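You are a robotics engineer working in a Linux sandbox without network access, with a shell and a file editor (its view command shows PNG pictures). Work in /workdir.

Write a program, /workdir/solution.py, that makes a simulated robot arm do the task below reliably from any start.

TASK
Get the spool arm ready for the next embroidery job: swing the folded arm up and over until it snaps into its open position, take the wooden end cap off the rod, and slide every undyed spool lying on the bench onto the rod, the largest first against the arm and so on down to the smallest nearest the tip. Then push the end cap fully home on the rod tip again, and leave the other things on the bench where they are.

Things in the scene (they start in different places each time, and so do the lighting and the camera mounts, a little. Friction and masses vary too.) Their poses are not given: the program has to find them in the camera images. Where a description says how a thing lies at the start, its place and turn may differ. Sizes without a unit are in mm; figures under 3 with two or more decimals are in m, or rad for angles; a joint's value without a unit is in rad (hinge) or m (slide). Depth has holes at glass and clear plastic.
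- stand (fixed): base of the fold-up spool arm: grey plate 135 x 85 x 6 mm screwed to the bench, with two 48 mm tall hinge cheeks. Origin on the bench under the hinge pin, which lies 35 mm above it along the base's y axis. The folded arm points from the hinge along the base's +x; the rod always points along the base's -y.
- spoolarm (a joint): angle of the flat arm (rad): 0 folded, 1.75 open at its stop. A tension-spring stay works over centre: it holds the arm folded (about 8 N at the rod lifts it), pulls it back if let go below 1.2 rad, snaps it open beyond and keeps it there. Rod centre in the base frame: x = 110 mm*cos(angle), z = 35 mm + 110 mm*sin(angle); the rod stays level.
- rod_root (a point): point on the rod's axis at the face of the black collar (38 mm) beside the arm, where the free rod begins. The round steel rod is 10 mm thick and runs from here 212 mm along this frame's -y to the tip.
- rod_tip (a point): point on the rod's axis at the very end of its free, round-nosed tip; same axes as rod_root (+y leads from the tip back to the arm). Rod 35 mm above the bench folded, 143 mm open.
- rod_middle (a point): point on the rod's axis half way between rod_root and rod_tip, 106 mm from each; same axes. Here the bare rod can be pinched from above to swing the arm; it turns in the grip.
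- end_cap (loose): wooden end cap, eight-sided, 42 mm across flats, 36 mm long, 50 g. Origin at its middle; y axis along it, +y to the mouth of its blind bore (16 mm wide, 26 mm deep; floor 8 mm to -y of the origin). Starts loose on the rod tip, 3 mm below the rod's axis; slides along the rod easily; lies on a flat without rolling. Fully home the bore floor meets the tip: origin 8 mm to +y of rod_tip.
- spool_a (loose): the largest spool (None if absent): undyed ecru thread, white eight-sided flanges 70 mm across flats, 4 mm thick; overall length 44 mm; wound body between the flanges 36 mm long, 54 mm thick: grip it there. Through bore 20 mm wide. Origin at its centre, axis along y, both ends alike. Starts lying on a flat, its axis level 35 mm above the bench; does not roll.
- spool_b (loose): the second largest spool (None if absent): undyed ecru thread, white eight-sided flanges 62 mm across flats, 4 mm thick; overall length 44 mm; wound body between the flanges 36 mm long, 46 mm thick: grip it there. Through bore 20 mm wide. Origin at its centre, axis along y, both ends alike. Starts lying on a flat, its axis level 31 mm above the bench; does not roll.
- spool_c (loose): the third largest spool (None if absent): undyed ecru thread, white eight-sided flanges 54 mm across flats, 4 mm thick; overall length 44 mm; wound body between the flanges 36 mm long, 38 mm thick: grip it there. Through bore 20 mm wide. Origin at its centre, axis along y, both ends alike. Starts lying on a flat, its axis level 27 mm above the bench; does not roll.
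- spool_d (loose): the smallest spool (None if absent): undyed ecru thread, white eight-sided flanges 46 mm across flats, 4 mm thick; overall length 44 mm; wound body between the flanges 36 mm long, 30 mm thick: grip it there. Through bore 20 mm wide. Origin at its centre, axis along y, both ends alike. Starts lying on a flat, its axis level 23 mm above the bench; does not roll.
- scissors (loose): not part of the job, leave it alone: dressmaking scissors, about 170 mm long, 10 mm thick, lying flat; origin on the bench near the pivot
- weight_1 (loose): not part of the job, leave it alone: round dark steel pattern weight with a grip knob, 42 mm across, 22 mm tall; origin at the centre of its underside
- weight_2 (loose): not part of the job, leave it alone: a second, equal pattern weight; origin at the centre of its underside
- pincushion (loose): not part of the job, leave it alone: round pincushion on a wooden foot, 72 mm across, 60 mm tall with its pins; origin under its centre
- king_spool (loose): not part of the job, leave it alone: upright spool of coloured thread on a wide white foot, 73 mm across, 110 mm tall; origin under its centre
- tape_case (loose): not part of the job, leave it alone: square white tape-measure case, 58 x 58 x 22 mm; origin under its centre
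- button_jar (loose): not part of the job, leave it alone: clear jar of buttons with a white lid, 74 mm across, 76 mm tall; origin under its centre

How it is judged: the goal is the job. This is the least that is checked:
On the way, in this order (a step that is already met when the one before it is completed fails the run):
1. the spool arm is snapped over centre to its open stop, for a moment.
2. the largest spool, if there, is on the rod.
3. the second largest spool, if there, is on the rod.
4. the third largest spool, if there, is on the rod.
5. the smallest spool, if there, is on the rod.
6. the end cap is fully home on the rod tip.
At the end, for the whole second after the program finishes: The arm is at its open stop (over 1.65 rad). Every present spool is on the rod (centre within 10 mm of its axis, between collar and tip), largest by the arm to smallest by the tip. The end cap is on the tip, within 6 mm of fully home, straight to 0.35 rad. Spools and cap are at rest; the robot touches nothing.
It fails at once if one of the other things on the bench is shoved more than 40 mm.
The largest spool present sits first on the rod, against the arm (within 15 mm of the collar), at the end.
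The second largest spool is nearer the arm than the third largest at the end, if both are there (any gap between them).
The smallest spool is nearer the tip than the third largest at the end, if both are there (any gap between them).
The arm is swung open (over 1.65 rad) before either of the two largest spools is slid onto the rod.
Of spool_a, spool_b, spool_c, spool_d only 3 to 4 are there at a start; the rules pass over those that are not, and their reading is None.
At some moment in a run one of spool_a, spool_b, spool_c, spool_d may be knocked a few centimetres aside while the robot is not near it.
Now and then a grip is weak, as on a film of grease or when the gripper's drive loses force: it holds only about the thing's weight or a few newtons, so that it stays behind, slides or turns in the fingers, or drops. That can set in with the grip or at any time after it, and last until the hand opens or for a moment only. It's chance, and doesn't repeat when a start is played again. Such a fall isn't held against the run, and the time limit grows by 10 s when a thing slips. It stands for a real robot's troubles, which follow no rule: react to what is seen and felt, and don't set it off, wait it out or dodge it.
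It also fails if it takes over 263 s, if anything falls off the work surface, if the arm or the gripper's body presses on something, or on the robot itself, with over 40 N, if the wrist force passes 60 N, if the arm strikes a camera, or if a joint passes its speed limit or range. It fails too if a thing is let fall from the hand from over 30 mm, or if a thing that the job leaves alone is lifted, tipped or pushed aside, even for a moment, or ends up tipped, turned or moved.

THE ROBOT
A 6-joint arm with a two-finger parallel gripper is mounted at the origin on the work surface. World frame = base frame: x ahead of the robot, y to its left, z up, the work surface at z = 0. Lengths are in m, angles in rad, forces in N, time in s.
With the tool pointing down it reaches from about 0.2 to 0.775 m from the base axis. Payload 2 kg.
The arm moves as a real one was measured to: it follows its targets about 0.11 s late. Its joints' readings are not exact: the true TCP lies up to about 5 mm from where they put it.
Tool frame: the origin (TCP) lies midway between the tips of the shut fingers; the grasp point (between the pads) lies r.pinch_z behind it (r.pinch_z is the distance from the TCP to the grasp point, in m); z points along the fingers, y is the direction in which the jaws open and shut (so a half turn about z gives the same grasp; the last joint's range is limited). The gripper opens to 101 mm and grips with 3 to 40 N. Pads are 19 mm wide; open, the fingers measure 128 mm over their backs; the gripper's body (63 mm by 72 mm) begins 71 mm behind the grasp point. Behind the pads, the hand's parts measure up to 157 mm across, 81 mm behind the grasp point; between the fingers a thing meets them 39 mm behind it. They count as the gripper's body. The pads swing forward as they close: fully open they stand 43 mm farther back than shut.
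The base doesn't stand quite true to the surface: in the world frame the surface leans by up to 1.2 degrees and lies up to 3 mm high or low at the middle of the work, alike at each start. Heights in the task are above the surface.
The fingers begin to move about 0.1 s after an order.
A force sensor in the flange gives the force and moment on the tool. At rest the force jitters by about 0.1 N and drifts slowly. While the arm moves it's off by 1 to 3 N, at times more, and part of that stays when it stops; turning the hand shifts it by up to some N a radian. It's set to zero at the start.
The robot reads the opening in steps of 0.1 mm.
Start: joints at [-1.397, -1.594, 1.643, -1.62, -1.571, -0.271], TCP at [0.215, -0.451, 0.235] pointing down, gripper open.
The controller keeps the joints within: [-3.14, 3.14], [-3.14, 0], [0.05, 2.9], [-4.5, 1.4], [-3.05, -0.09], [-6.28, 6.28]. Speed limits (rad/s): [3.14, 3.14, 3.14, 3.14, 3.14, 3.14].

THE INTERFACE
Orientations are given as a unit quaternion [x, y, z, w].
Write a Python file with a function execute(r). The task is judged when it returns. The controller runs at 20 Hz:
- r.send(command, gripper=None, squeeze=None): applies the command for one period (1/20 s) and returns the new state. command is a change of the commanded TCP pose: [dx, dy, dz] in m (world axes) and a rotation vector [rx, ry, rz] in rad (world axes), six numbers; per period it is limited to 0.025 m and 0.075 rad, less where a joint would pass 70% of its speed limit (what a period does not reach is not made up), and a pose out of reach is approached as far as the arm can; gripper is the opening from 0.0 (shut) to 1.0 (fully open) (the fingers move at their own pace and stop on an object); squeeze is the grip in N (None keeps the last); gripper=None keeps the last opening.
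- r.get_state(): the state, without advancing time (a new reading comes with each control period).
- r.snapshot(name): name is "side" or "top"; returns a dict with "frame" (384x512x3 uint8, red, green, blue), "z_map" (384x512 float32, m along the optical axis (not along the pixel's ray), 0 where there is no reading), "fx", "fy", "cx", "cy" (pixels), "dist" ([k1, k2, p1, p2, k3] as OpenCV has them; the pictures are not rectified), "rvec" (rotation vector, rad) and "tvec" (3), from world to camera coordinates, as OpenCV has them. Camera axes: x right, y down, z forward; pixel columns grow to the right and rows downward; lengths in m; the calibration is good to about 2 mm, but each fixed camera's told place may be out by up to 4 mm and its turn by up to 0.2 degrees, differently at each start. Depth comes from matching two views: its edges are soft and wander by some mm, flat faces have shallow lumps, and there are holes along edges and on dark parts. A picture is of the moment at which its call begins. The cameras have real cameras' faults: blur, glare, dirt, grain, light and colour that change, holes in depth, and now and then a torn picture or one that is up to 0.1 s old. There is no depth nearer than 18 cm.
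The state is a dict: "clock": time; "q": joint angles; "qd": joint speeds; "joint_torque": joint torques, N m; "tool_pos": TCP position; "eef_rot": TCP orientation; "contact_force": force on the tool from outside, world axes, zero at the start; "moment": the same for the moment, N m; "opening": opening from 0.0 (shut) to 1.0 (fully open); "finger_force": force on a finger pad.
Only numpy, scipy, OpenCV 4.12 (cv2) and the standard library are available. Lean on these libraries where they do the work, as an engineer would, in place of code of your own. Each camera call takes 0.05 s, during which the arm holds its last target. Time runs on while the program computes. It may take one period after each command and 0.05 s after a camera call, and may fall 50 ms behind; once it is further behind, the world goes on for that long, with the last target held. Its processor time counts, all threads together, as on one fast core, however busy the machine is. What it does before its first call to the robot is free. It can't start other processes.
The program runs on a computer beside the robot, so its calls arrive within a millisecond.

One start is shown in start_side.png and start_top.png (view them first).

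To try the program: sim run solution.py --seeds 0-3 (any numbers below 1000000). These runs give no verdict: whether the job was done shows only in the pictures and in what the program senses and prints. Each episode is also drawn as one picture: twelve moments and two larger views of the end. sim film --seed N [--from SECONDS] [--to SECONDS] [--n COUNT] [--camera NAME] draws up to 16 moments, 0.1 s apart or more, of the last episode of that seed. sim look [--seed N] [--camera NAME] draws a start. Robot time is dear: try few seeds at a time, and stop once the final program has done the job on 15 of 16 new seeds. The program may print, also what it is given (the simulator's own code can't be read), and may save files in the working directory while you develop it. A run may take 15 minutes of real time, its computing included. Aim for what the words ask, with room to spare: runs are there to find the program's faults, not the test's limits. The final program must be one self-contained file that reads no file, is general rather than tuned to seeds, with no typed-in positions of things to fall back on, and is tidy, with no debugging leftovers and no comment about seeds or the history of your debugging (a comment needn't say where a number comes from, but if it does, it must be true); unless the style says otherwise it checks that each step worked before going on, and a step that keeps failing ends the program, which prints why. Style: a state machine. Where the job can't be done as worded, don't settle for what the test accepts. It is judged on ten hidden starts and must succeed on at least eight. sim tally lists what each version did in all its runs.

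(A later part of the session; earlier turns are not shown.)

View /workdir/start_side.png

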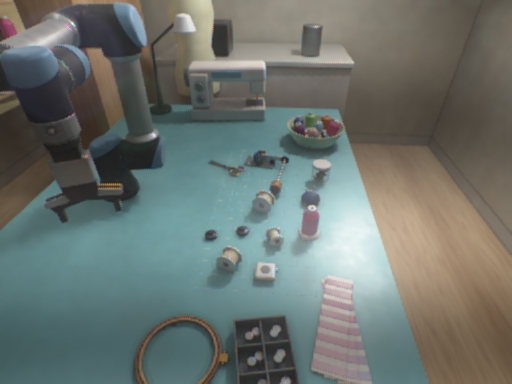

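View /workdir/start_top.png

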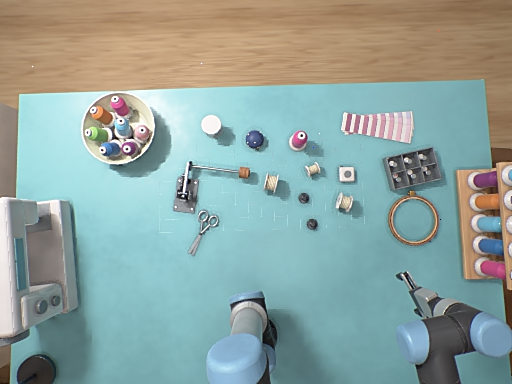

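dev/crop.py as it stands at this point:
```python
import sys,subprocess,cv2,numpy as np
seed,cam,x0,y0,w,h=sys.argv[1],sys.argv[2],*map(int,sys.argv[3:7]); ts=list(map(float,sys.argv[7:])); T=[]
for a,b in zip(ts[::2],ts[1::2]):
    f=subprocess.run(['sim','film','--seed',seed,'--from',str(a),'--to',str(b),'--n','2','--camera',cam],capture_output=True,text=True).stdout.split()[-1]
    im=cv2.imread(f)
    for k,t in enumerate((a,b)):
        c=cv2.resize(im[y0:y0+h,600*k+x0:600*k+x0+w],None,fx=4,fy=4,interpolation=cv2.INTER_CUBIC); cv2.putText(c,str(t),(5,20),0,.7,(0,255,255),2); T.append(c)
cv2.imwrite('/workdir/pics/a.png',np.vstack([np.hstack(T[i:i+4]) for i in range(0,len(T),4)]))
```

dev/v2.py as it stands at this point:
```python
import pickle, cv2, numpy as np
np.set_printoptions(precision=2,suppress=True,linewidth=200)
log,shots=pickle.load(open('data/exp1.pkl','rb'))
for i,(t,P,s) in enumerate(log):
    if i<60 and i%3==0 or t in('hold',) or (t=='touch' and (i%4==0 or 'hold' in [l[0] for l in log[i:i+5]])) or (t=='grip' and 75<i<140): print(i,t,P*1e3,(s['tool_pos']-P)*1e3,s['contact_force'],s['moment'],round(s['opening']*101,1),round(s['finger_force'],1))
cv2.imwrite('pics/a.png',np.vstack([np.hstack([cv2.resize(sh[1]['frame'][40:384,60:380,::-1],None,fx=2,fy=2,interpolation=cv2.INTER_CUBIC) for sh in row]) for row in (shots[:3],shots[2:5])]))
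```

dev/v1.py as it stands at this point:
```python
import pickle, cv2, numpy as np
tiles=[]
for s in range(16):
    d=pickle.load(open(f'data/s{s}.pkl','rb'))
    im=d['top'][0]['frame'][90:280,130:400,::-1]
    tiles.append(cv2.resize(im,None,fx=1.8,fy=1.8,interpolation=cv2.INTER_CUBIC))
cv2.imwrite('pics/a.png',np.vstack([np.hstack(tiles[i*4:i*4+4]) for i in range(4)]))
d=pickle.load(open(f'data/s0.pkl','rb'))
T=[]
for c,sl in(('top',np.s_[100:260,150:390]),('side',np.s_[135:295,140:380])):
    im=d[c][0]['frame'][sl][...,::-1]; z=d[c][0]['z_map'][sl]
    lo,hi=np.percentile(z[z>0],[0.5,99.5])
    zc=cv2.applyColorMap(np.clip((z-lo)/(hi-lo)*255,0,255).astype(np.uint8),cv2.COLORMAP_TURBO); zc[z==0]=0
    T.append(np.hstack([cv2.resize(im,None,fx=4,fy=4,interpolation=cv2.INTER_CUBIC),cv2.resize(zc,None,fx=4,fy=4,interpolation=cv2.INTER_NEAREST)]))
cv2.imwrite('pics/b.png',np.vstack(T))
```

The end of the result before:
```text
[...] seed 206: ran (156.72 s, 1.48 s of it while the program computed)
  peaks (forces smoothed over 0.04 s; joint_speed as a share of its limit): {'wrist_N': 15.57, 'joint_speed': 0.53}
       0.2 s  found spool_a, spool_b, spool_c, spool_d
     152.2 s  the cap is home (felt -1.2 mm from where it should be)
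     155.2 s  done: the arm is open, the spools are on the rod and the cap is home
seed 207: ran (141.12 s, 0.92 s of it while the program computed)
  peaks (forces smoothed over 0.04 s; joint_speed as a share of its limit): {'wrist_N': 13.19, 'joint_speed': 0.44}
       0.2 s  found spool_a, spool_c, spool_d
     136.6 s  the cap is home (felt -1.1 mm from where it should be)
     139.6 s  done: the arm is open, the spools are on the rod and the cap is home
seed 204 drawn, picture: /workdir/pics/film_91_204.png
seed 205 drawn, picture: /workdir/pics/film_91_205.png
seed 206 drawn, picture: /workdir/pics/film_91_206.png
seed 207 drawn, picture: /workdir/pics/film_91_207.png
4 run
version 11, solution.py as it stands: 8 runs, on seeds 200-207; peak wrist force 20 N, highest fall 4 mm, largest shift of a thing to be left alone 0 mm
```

```bash
cd /workdir; for r in 208-211 212-215; do sim run solution.py --seeds $r | grep -v "is on the rod\|arm is open$\|cap is off\|cap is laid\|printed"; sim tally | grep "as it stands"; done
python3 - <<'E'
import cv2,glob,numpy as np
T=[]
for s in range(200,216):
    im=cv2.imread(sorted(glob.glob(f'pics/film_*_{s}.png'))[-1]); c=cv2.resize(im[795:1000,140:460],None,fx=1.5,fy=1.5,interpolation=cv2.INTER_CUBIC); cv2.putText(c,str(s),(5,20),0,.7,(0,255,255),2); T.append(c)
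cv2.imwrite('pics/a.png',np.vstack([np.hstack(T[i:i+4]) for i in range(0,16,4)]))
E
```

View /workdir/pics/a.png

```text
seed 208: ran (159.61 s, 1.41 s of it while the program computed)
  peaks (forces smoothed over 0.04 s; joint_speed as a share of its limit): {'wrist_N': 17.92, 'joint_speed': 0.54}
       0.2 s  found spool_a, spool_b, spool_c, spool_d
     155.1 s  the cap is home (felt -1.3 mm from where it should be)
     158.1 s  done: the arm is open, the spools are on the rod and the cap is home
seed 209: ran (155.8 s, 1.6 s of it while the program computed)
  peaks (forces smoothed over 0.04 s; joint_speed as a share of its limit): {'wrist_N': 14.75, 'joint_speed': 0.5}
       0.2 s  found spool_a, spool_b, spool_c, spool_d
     151.5 s  the cap is home (felt -1.0 mm from where it should be)
     154.2 s  done: the arm is open, the spools are on the rod and the cap is home
seed 210: ran (162.38 s, 1.48 s of it while the program computed)
  peaks (forces smoothed over 0.04 s; joint_speed as a share of its limit): {'wrist_N': 14.18, 'joint_speed': 0.55}
       0.2 s  found spool_a, spool_b, spool_c, spool_d
     157.5 s  the cap is home (felt -1.0 mm from where it should be)
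     160.8 s  done: the arm is open, the spools are on the rod and the cap is home
seed 211: ran (121.82 s, 0.82 s of it while the program computed)
  peaks (forces smoothed over 0.04 s; joint_speed as a share of its limit): {'wrist_N': 14.09, 'joint_speed': 0.56}
       0.2 s  found spool_a, spool_b, spool_c
      94.7 s  look failed: not all spools are to be seen
      95.4 s  look failed: not all spools are to be seen
      96.2 s  look failed: not all spools are to be seen
     116.7 s  the cap is home (felt -1.2 mm from where it should be)
     119.6 s  look failed: not all spools are to be seen
     120.3 s  look failed: not all spools are to be seen
     120.3 s  giving up, as look keeps failing
seed 208 drawn, picture: /workdir/pics/film_95_208.png
seed 209 drawn, picture: /workdir/pics/film_95_209.png
seed 210 drawn, picture: /workdir/pics/film_95_210.png
seed 211 drawn, picture: /workdir/pics/film_95_211.png
4 run
version 11, solution.py as it stands: 12 runs, on seeds 200-211; peak wrist force 20 N, highest fall 4 mm, largest shift of a thing to be left alone 6 mm
seed 212: ran (139.01 s, 1.01 s of it while the program computed)
  peaks (forces smoothed over 0.04 s; joint_speed as a share of its limit): {'wrist_N': 12.51, 'joint_speed': 0.5}
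       0.2 s  found spool_a, spool_b, spool_d
     134.4 s  the cap is home (felt -1.1 mm from where it should be)
     137.5 s  done: the arm is open, the spools are on the rod and the cap is home
seed 213: ran (152.58 s, 0.98 s of it while the program computed)
  peaks (forces smoothed over 0.04 s; joint_speed as a share of its limit): {'wrist_N': 18.11, 'joint_speed': 0.46}
       0.2 s  found spool_a, spool_b, spool_d
     102.9 s  pick failed: it slipped out of the fingers
     147.7 s  the cap is home (felt -1.0 mm from where it should be)
     151.0 s  done: the arm is open, the spools are on the rod and the cap is home
seed 214: ran (137.97 s, 0.88 s of it while the program computed)
  peaks (forces smoothed over 0.04 s; joint_speed as a share of its limit): {'wrist_N': 15.9, 'joint_speed': 0.42}
       0.2 s  found spool_b, spool_c, spool_d
     133.4 s  the cap is home (felt -1.2 mm from where it should be)
     136.4 s  done: the arm is open, the spools are on the rod and the cap is home
seed 215: ran (152.52 s, 1.17 s of it while the program computed)
  peaks (forces smoothed over 0.04 s; joint_speed as a share of its limit): {'wrist_N': 16.74, 'joint_speed': 0.58}
       0.2 s  found spool_a, spool_c, spool_d
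      57.3 s  pick failed: the fingers closed to -0.0 mm instead of 54 mm
     147.8 s  the cap is home (felt -1.1 mm from where it should be)
     151.0 s  done: the arm is open, the spools are on the rod and the cap is home
seed 212 drawn, picture: /workdir/pics/film_99_212.png
seed 213 drawn, picture: /workdir/pics/film_99_213.png
seed 214 drawn, picture: /workdir/pics/film_99_214.png
seed 215 drawn, picture: /workdir/pics/film_99_215.png
4 run
version 11, solution.py as it stands: 16 runs, on seeds 200-215; peak wrist force 20 N, highest fall 4 mm, largest shift of a thing to be left alone 6 mm
```

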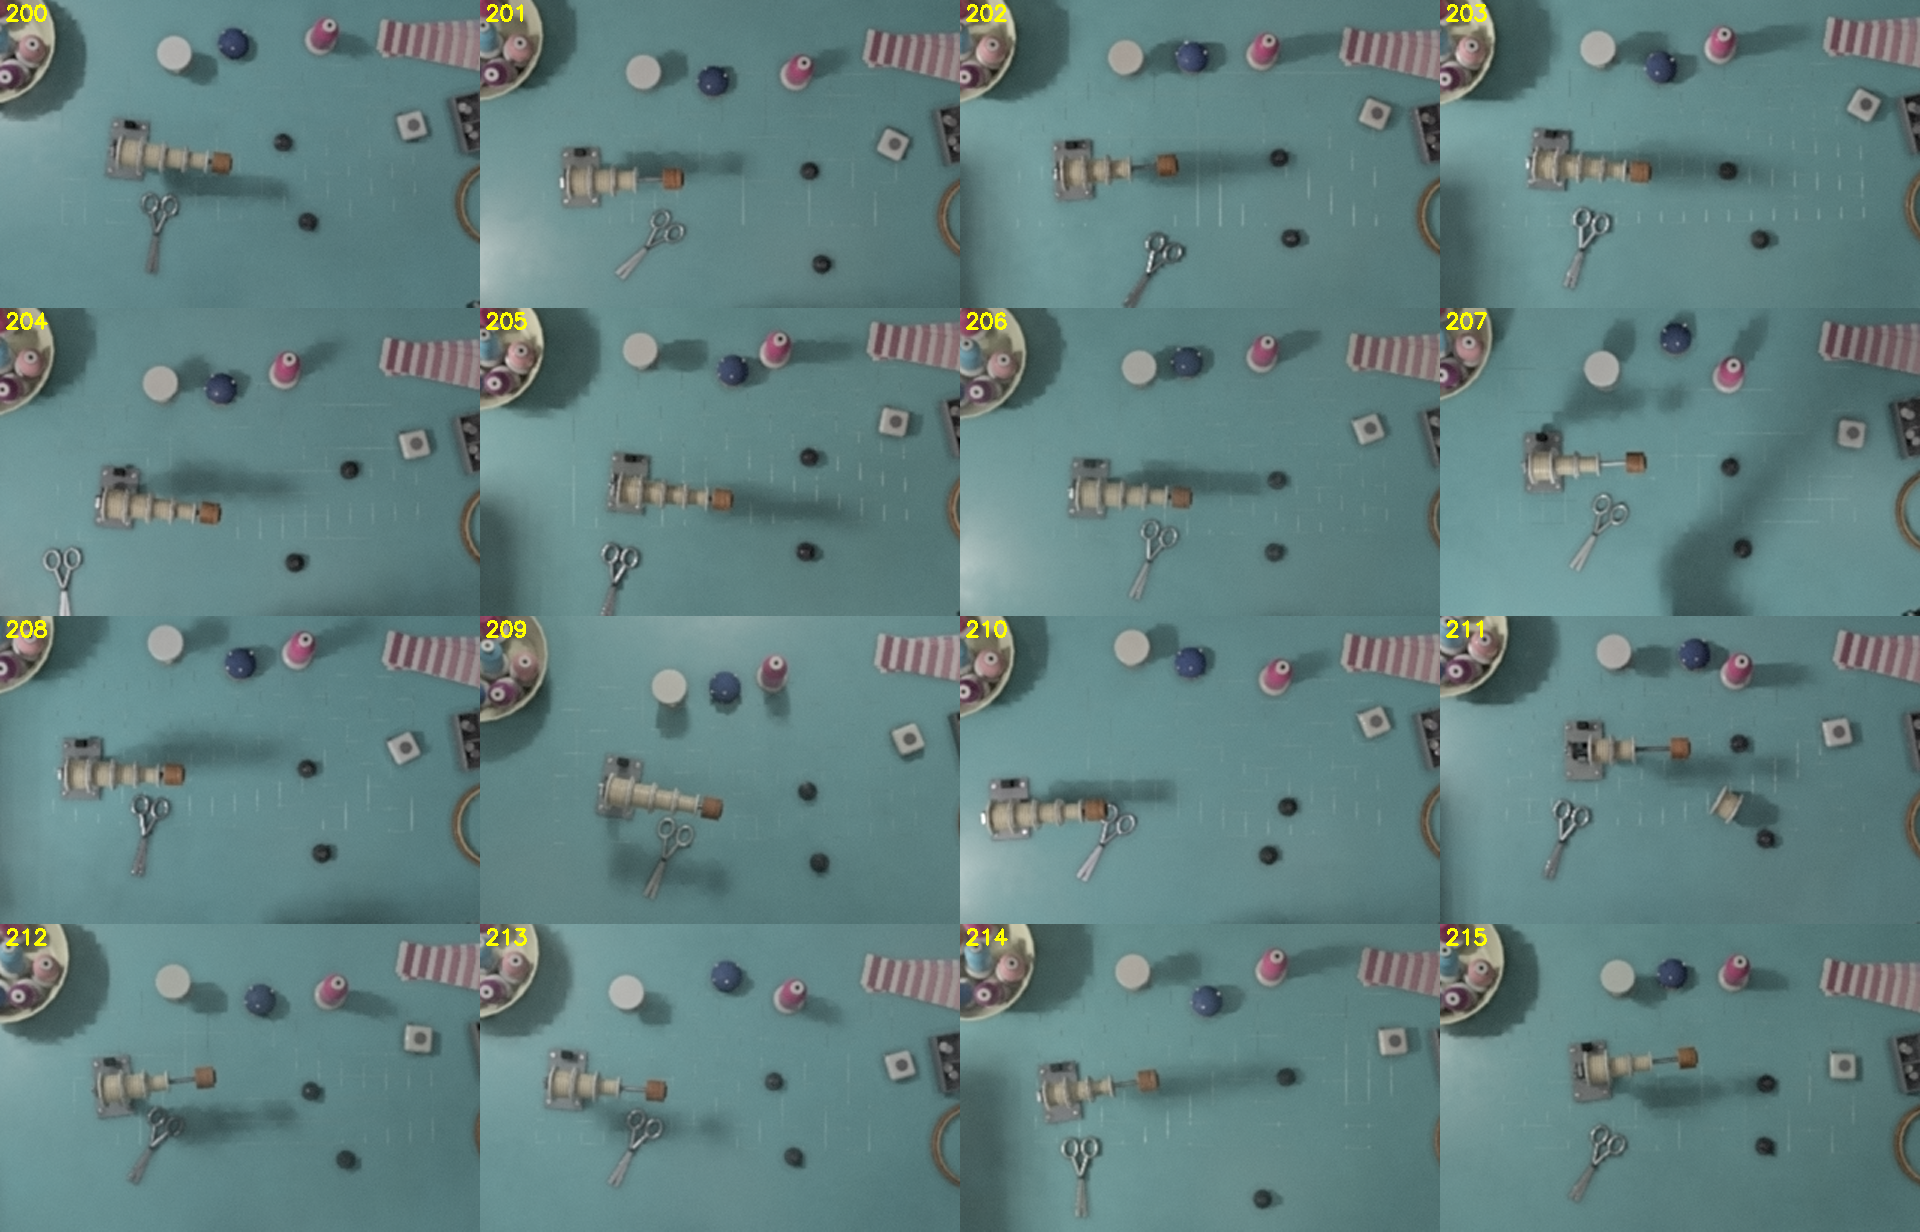

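```bash
cd /workdir; for s in 208 209 210 211; do e=$(python3 -c "print({208:159,209:155,210:162,211:121}[$s])"); sim film --seed $s --from 0 --to $e --n 2 --camera top; done > dev/f.txt; python3 -c "
import cv2,glob,numpy as np
R=[]
for f in open('dev/f.txt').read().split()[1::2]:
    im=cv2.imread(f); a,b=im[120:310,170:470],im[120:310,770:1070]
    R.append(cv2.resize(np.hstack([a,b,np.clip(cv2.absdiff(a,b).astype(int)*3,0,255).astype(np.uint8)]),None,fx=2,fy=2,interpolation=cv2.INTER_CUBIC))
cv2.imwrite('pics/b.png',np.vstack(R))"; python3 dev/crop.py 211 top 220 150 150 110 0 20 30 40 48 50 72 73 74 94 96 119
```

View /workdir/pics/b.png

View /workdir/pics/a.png

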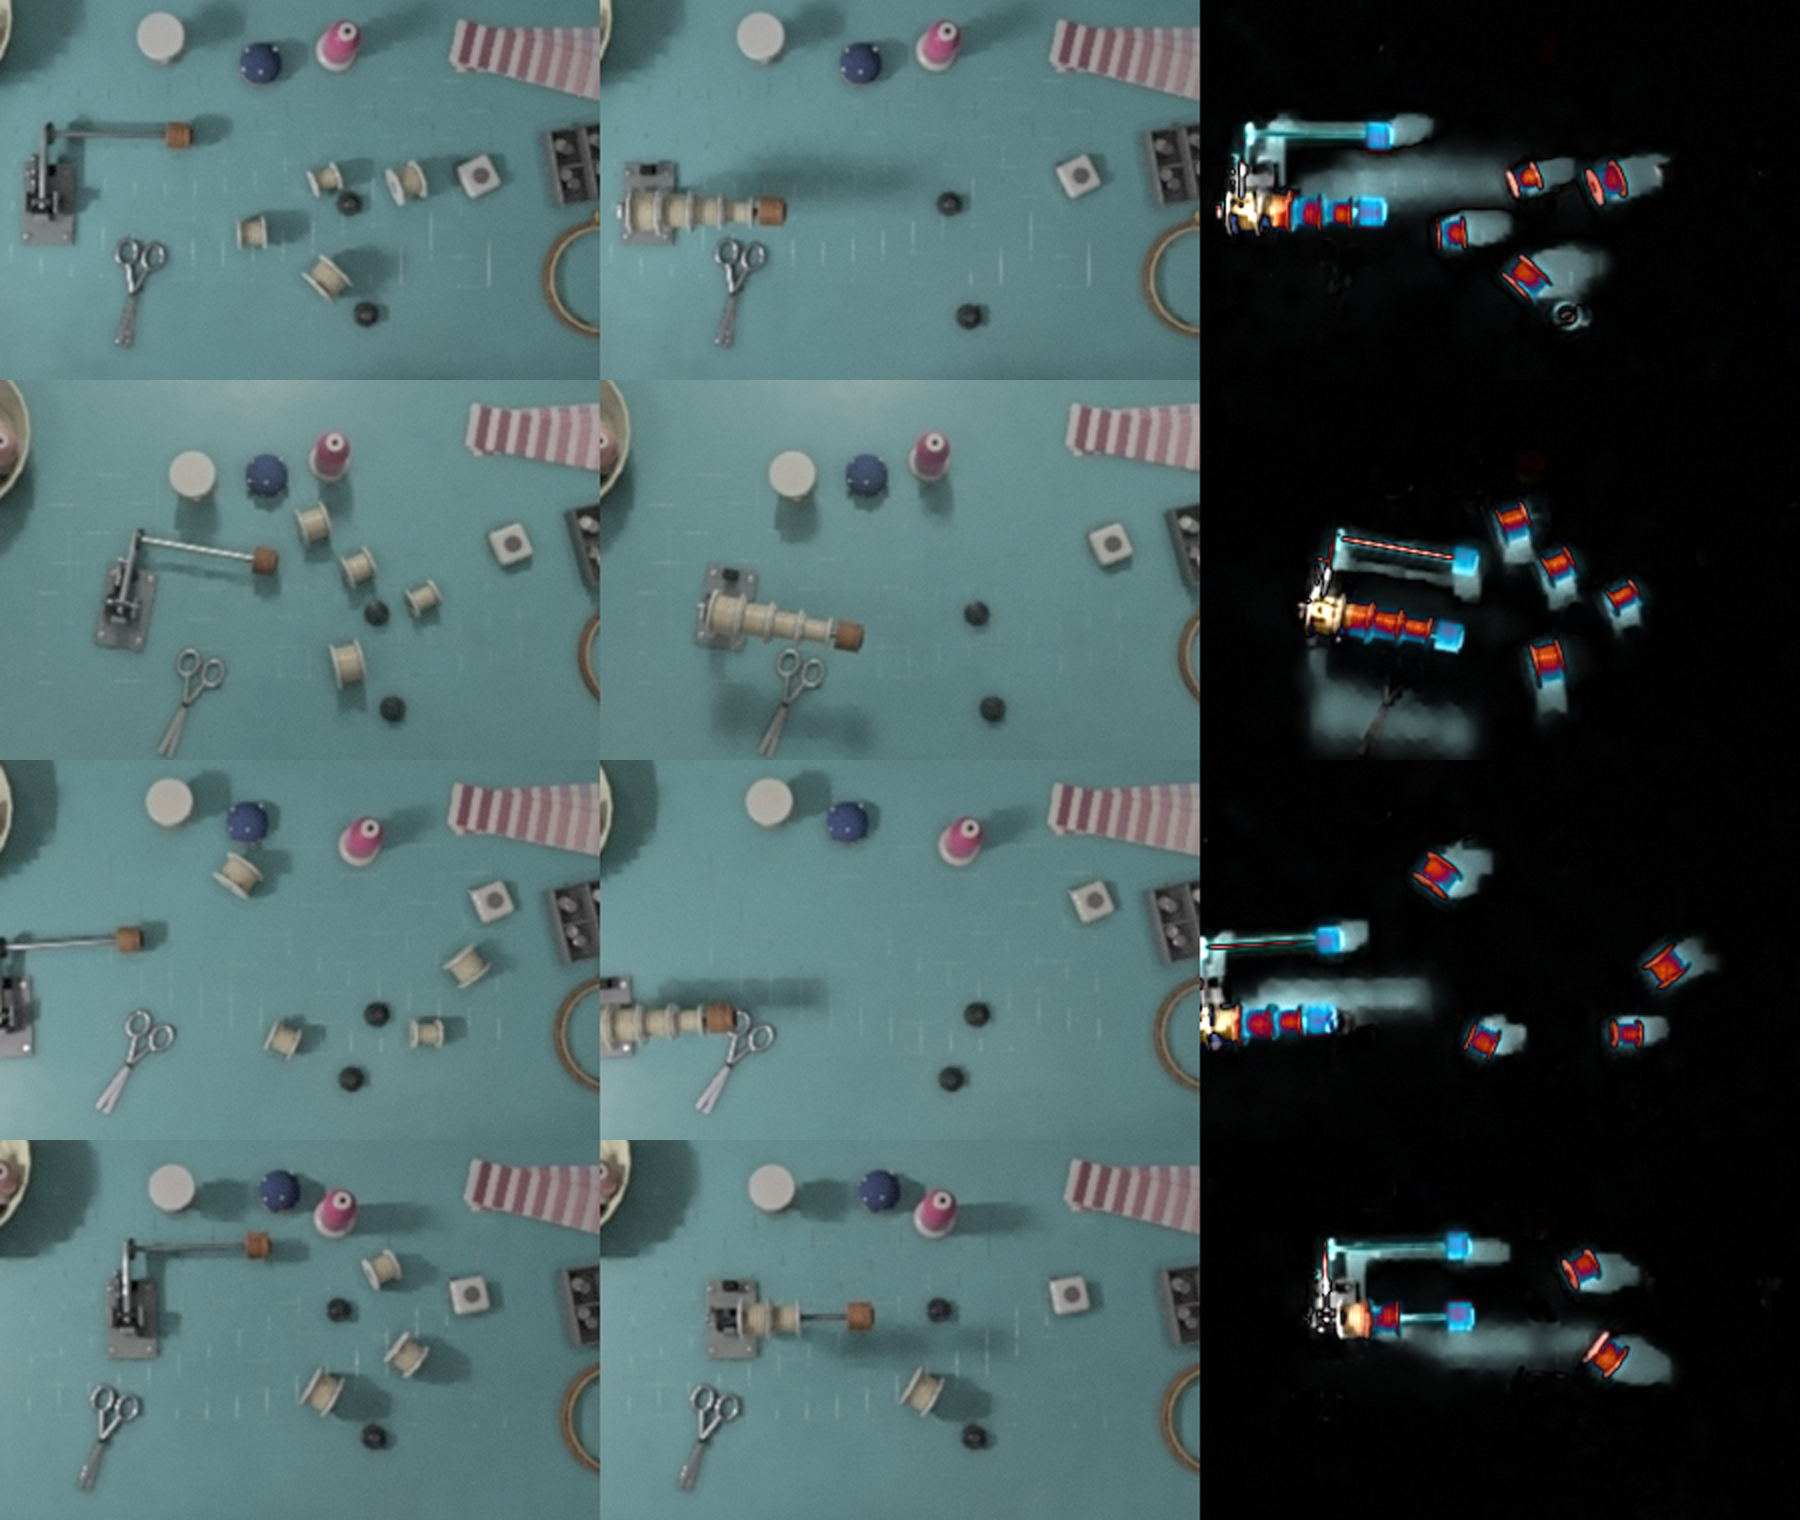

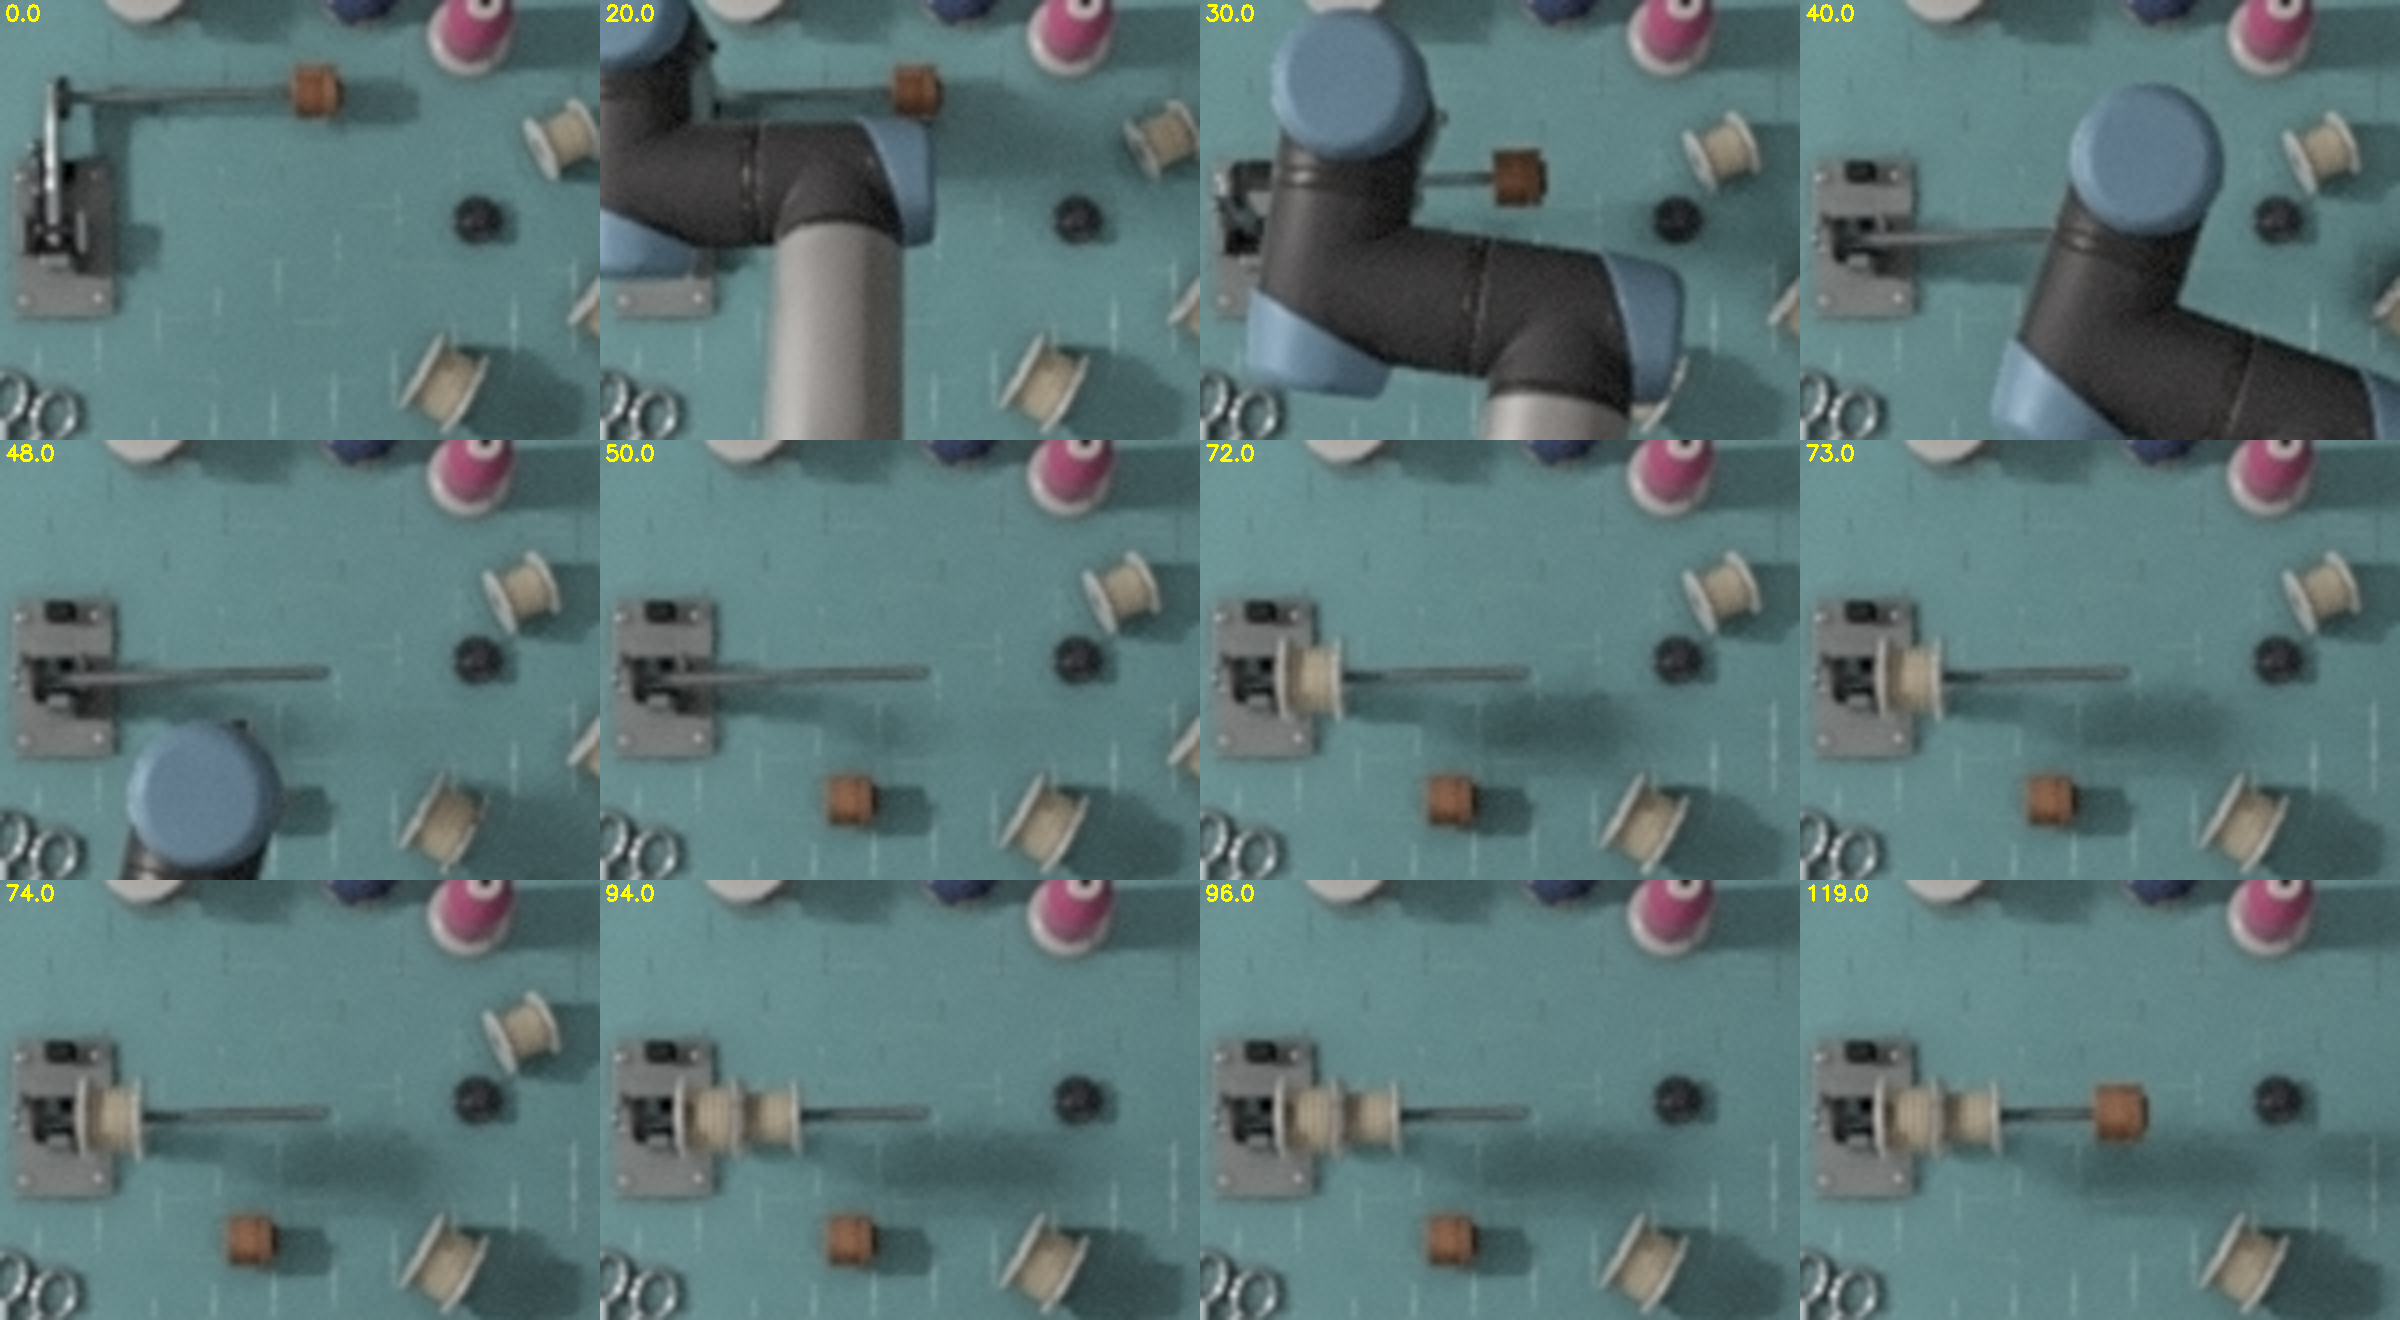

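```bash
cd /workdir; python3 dev/crop.py 208 top 300 225 90 70 0 15 25 35 44 49 50 51 60 64 68 73
```

View /workdir/pics/a.png

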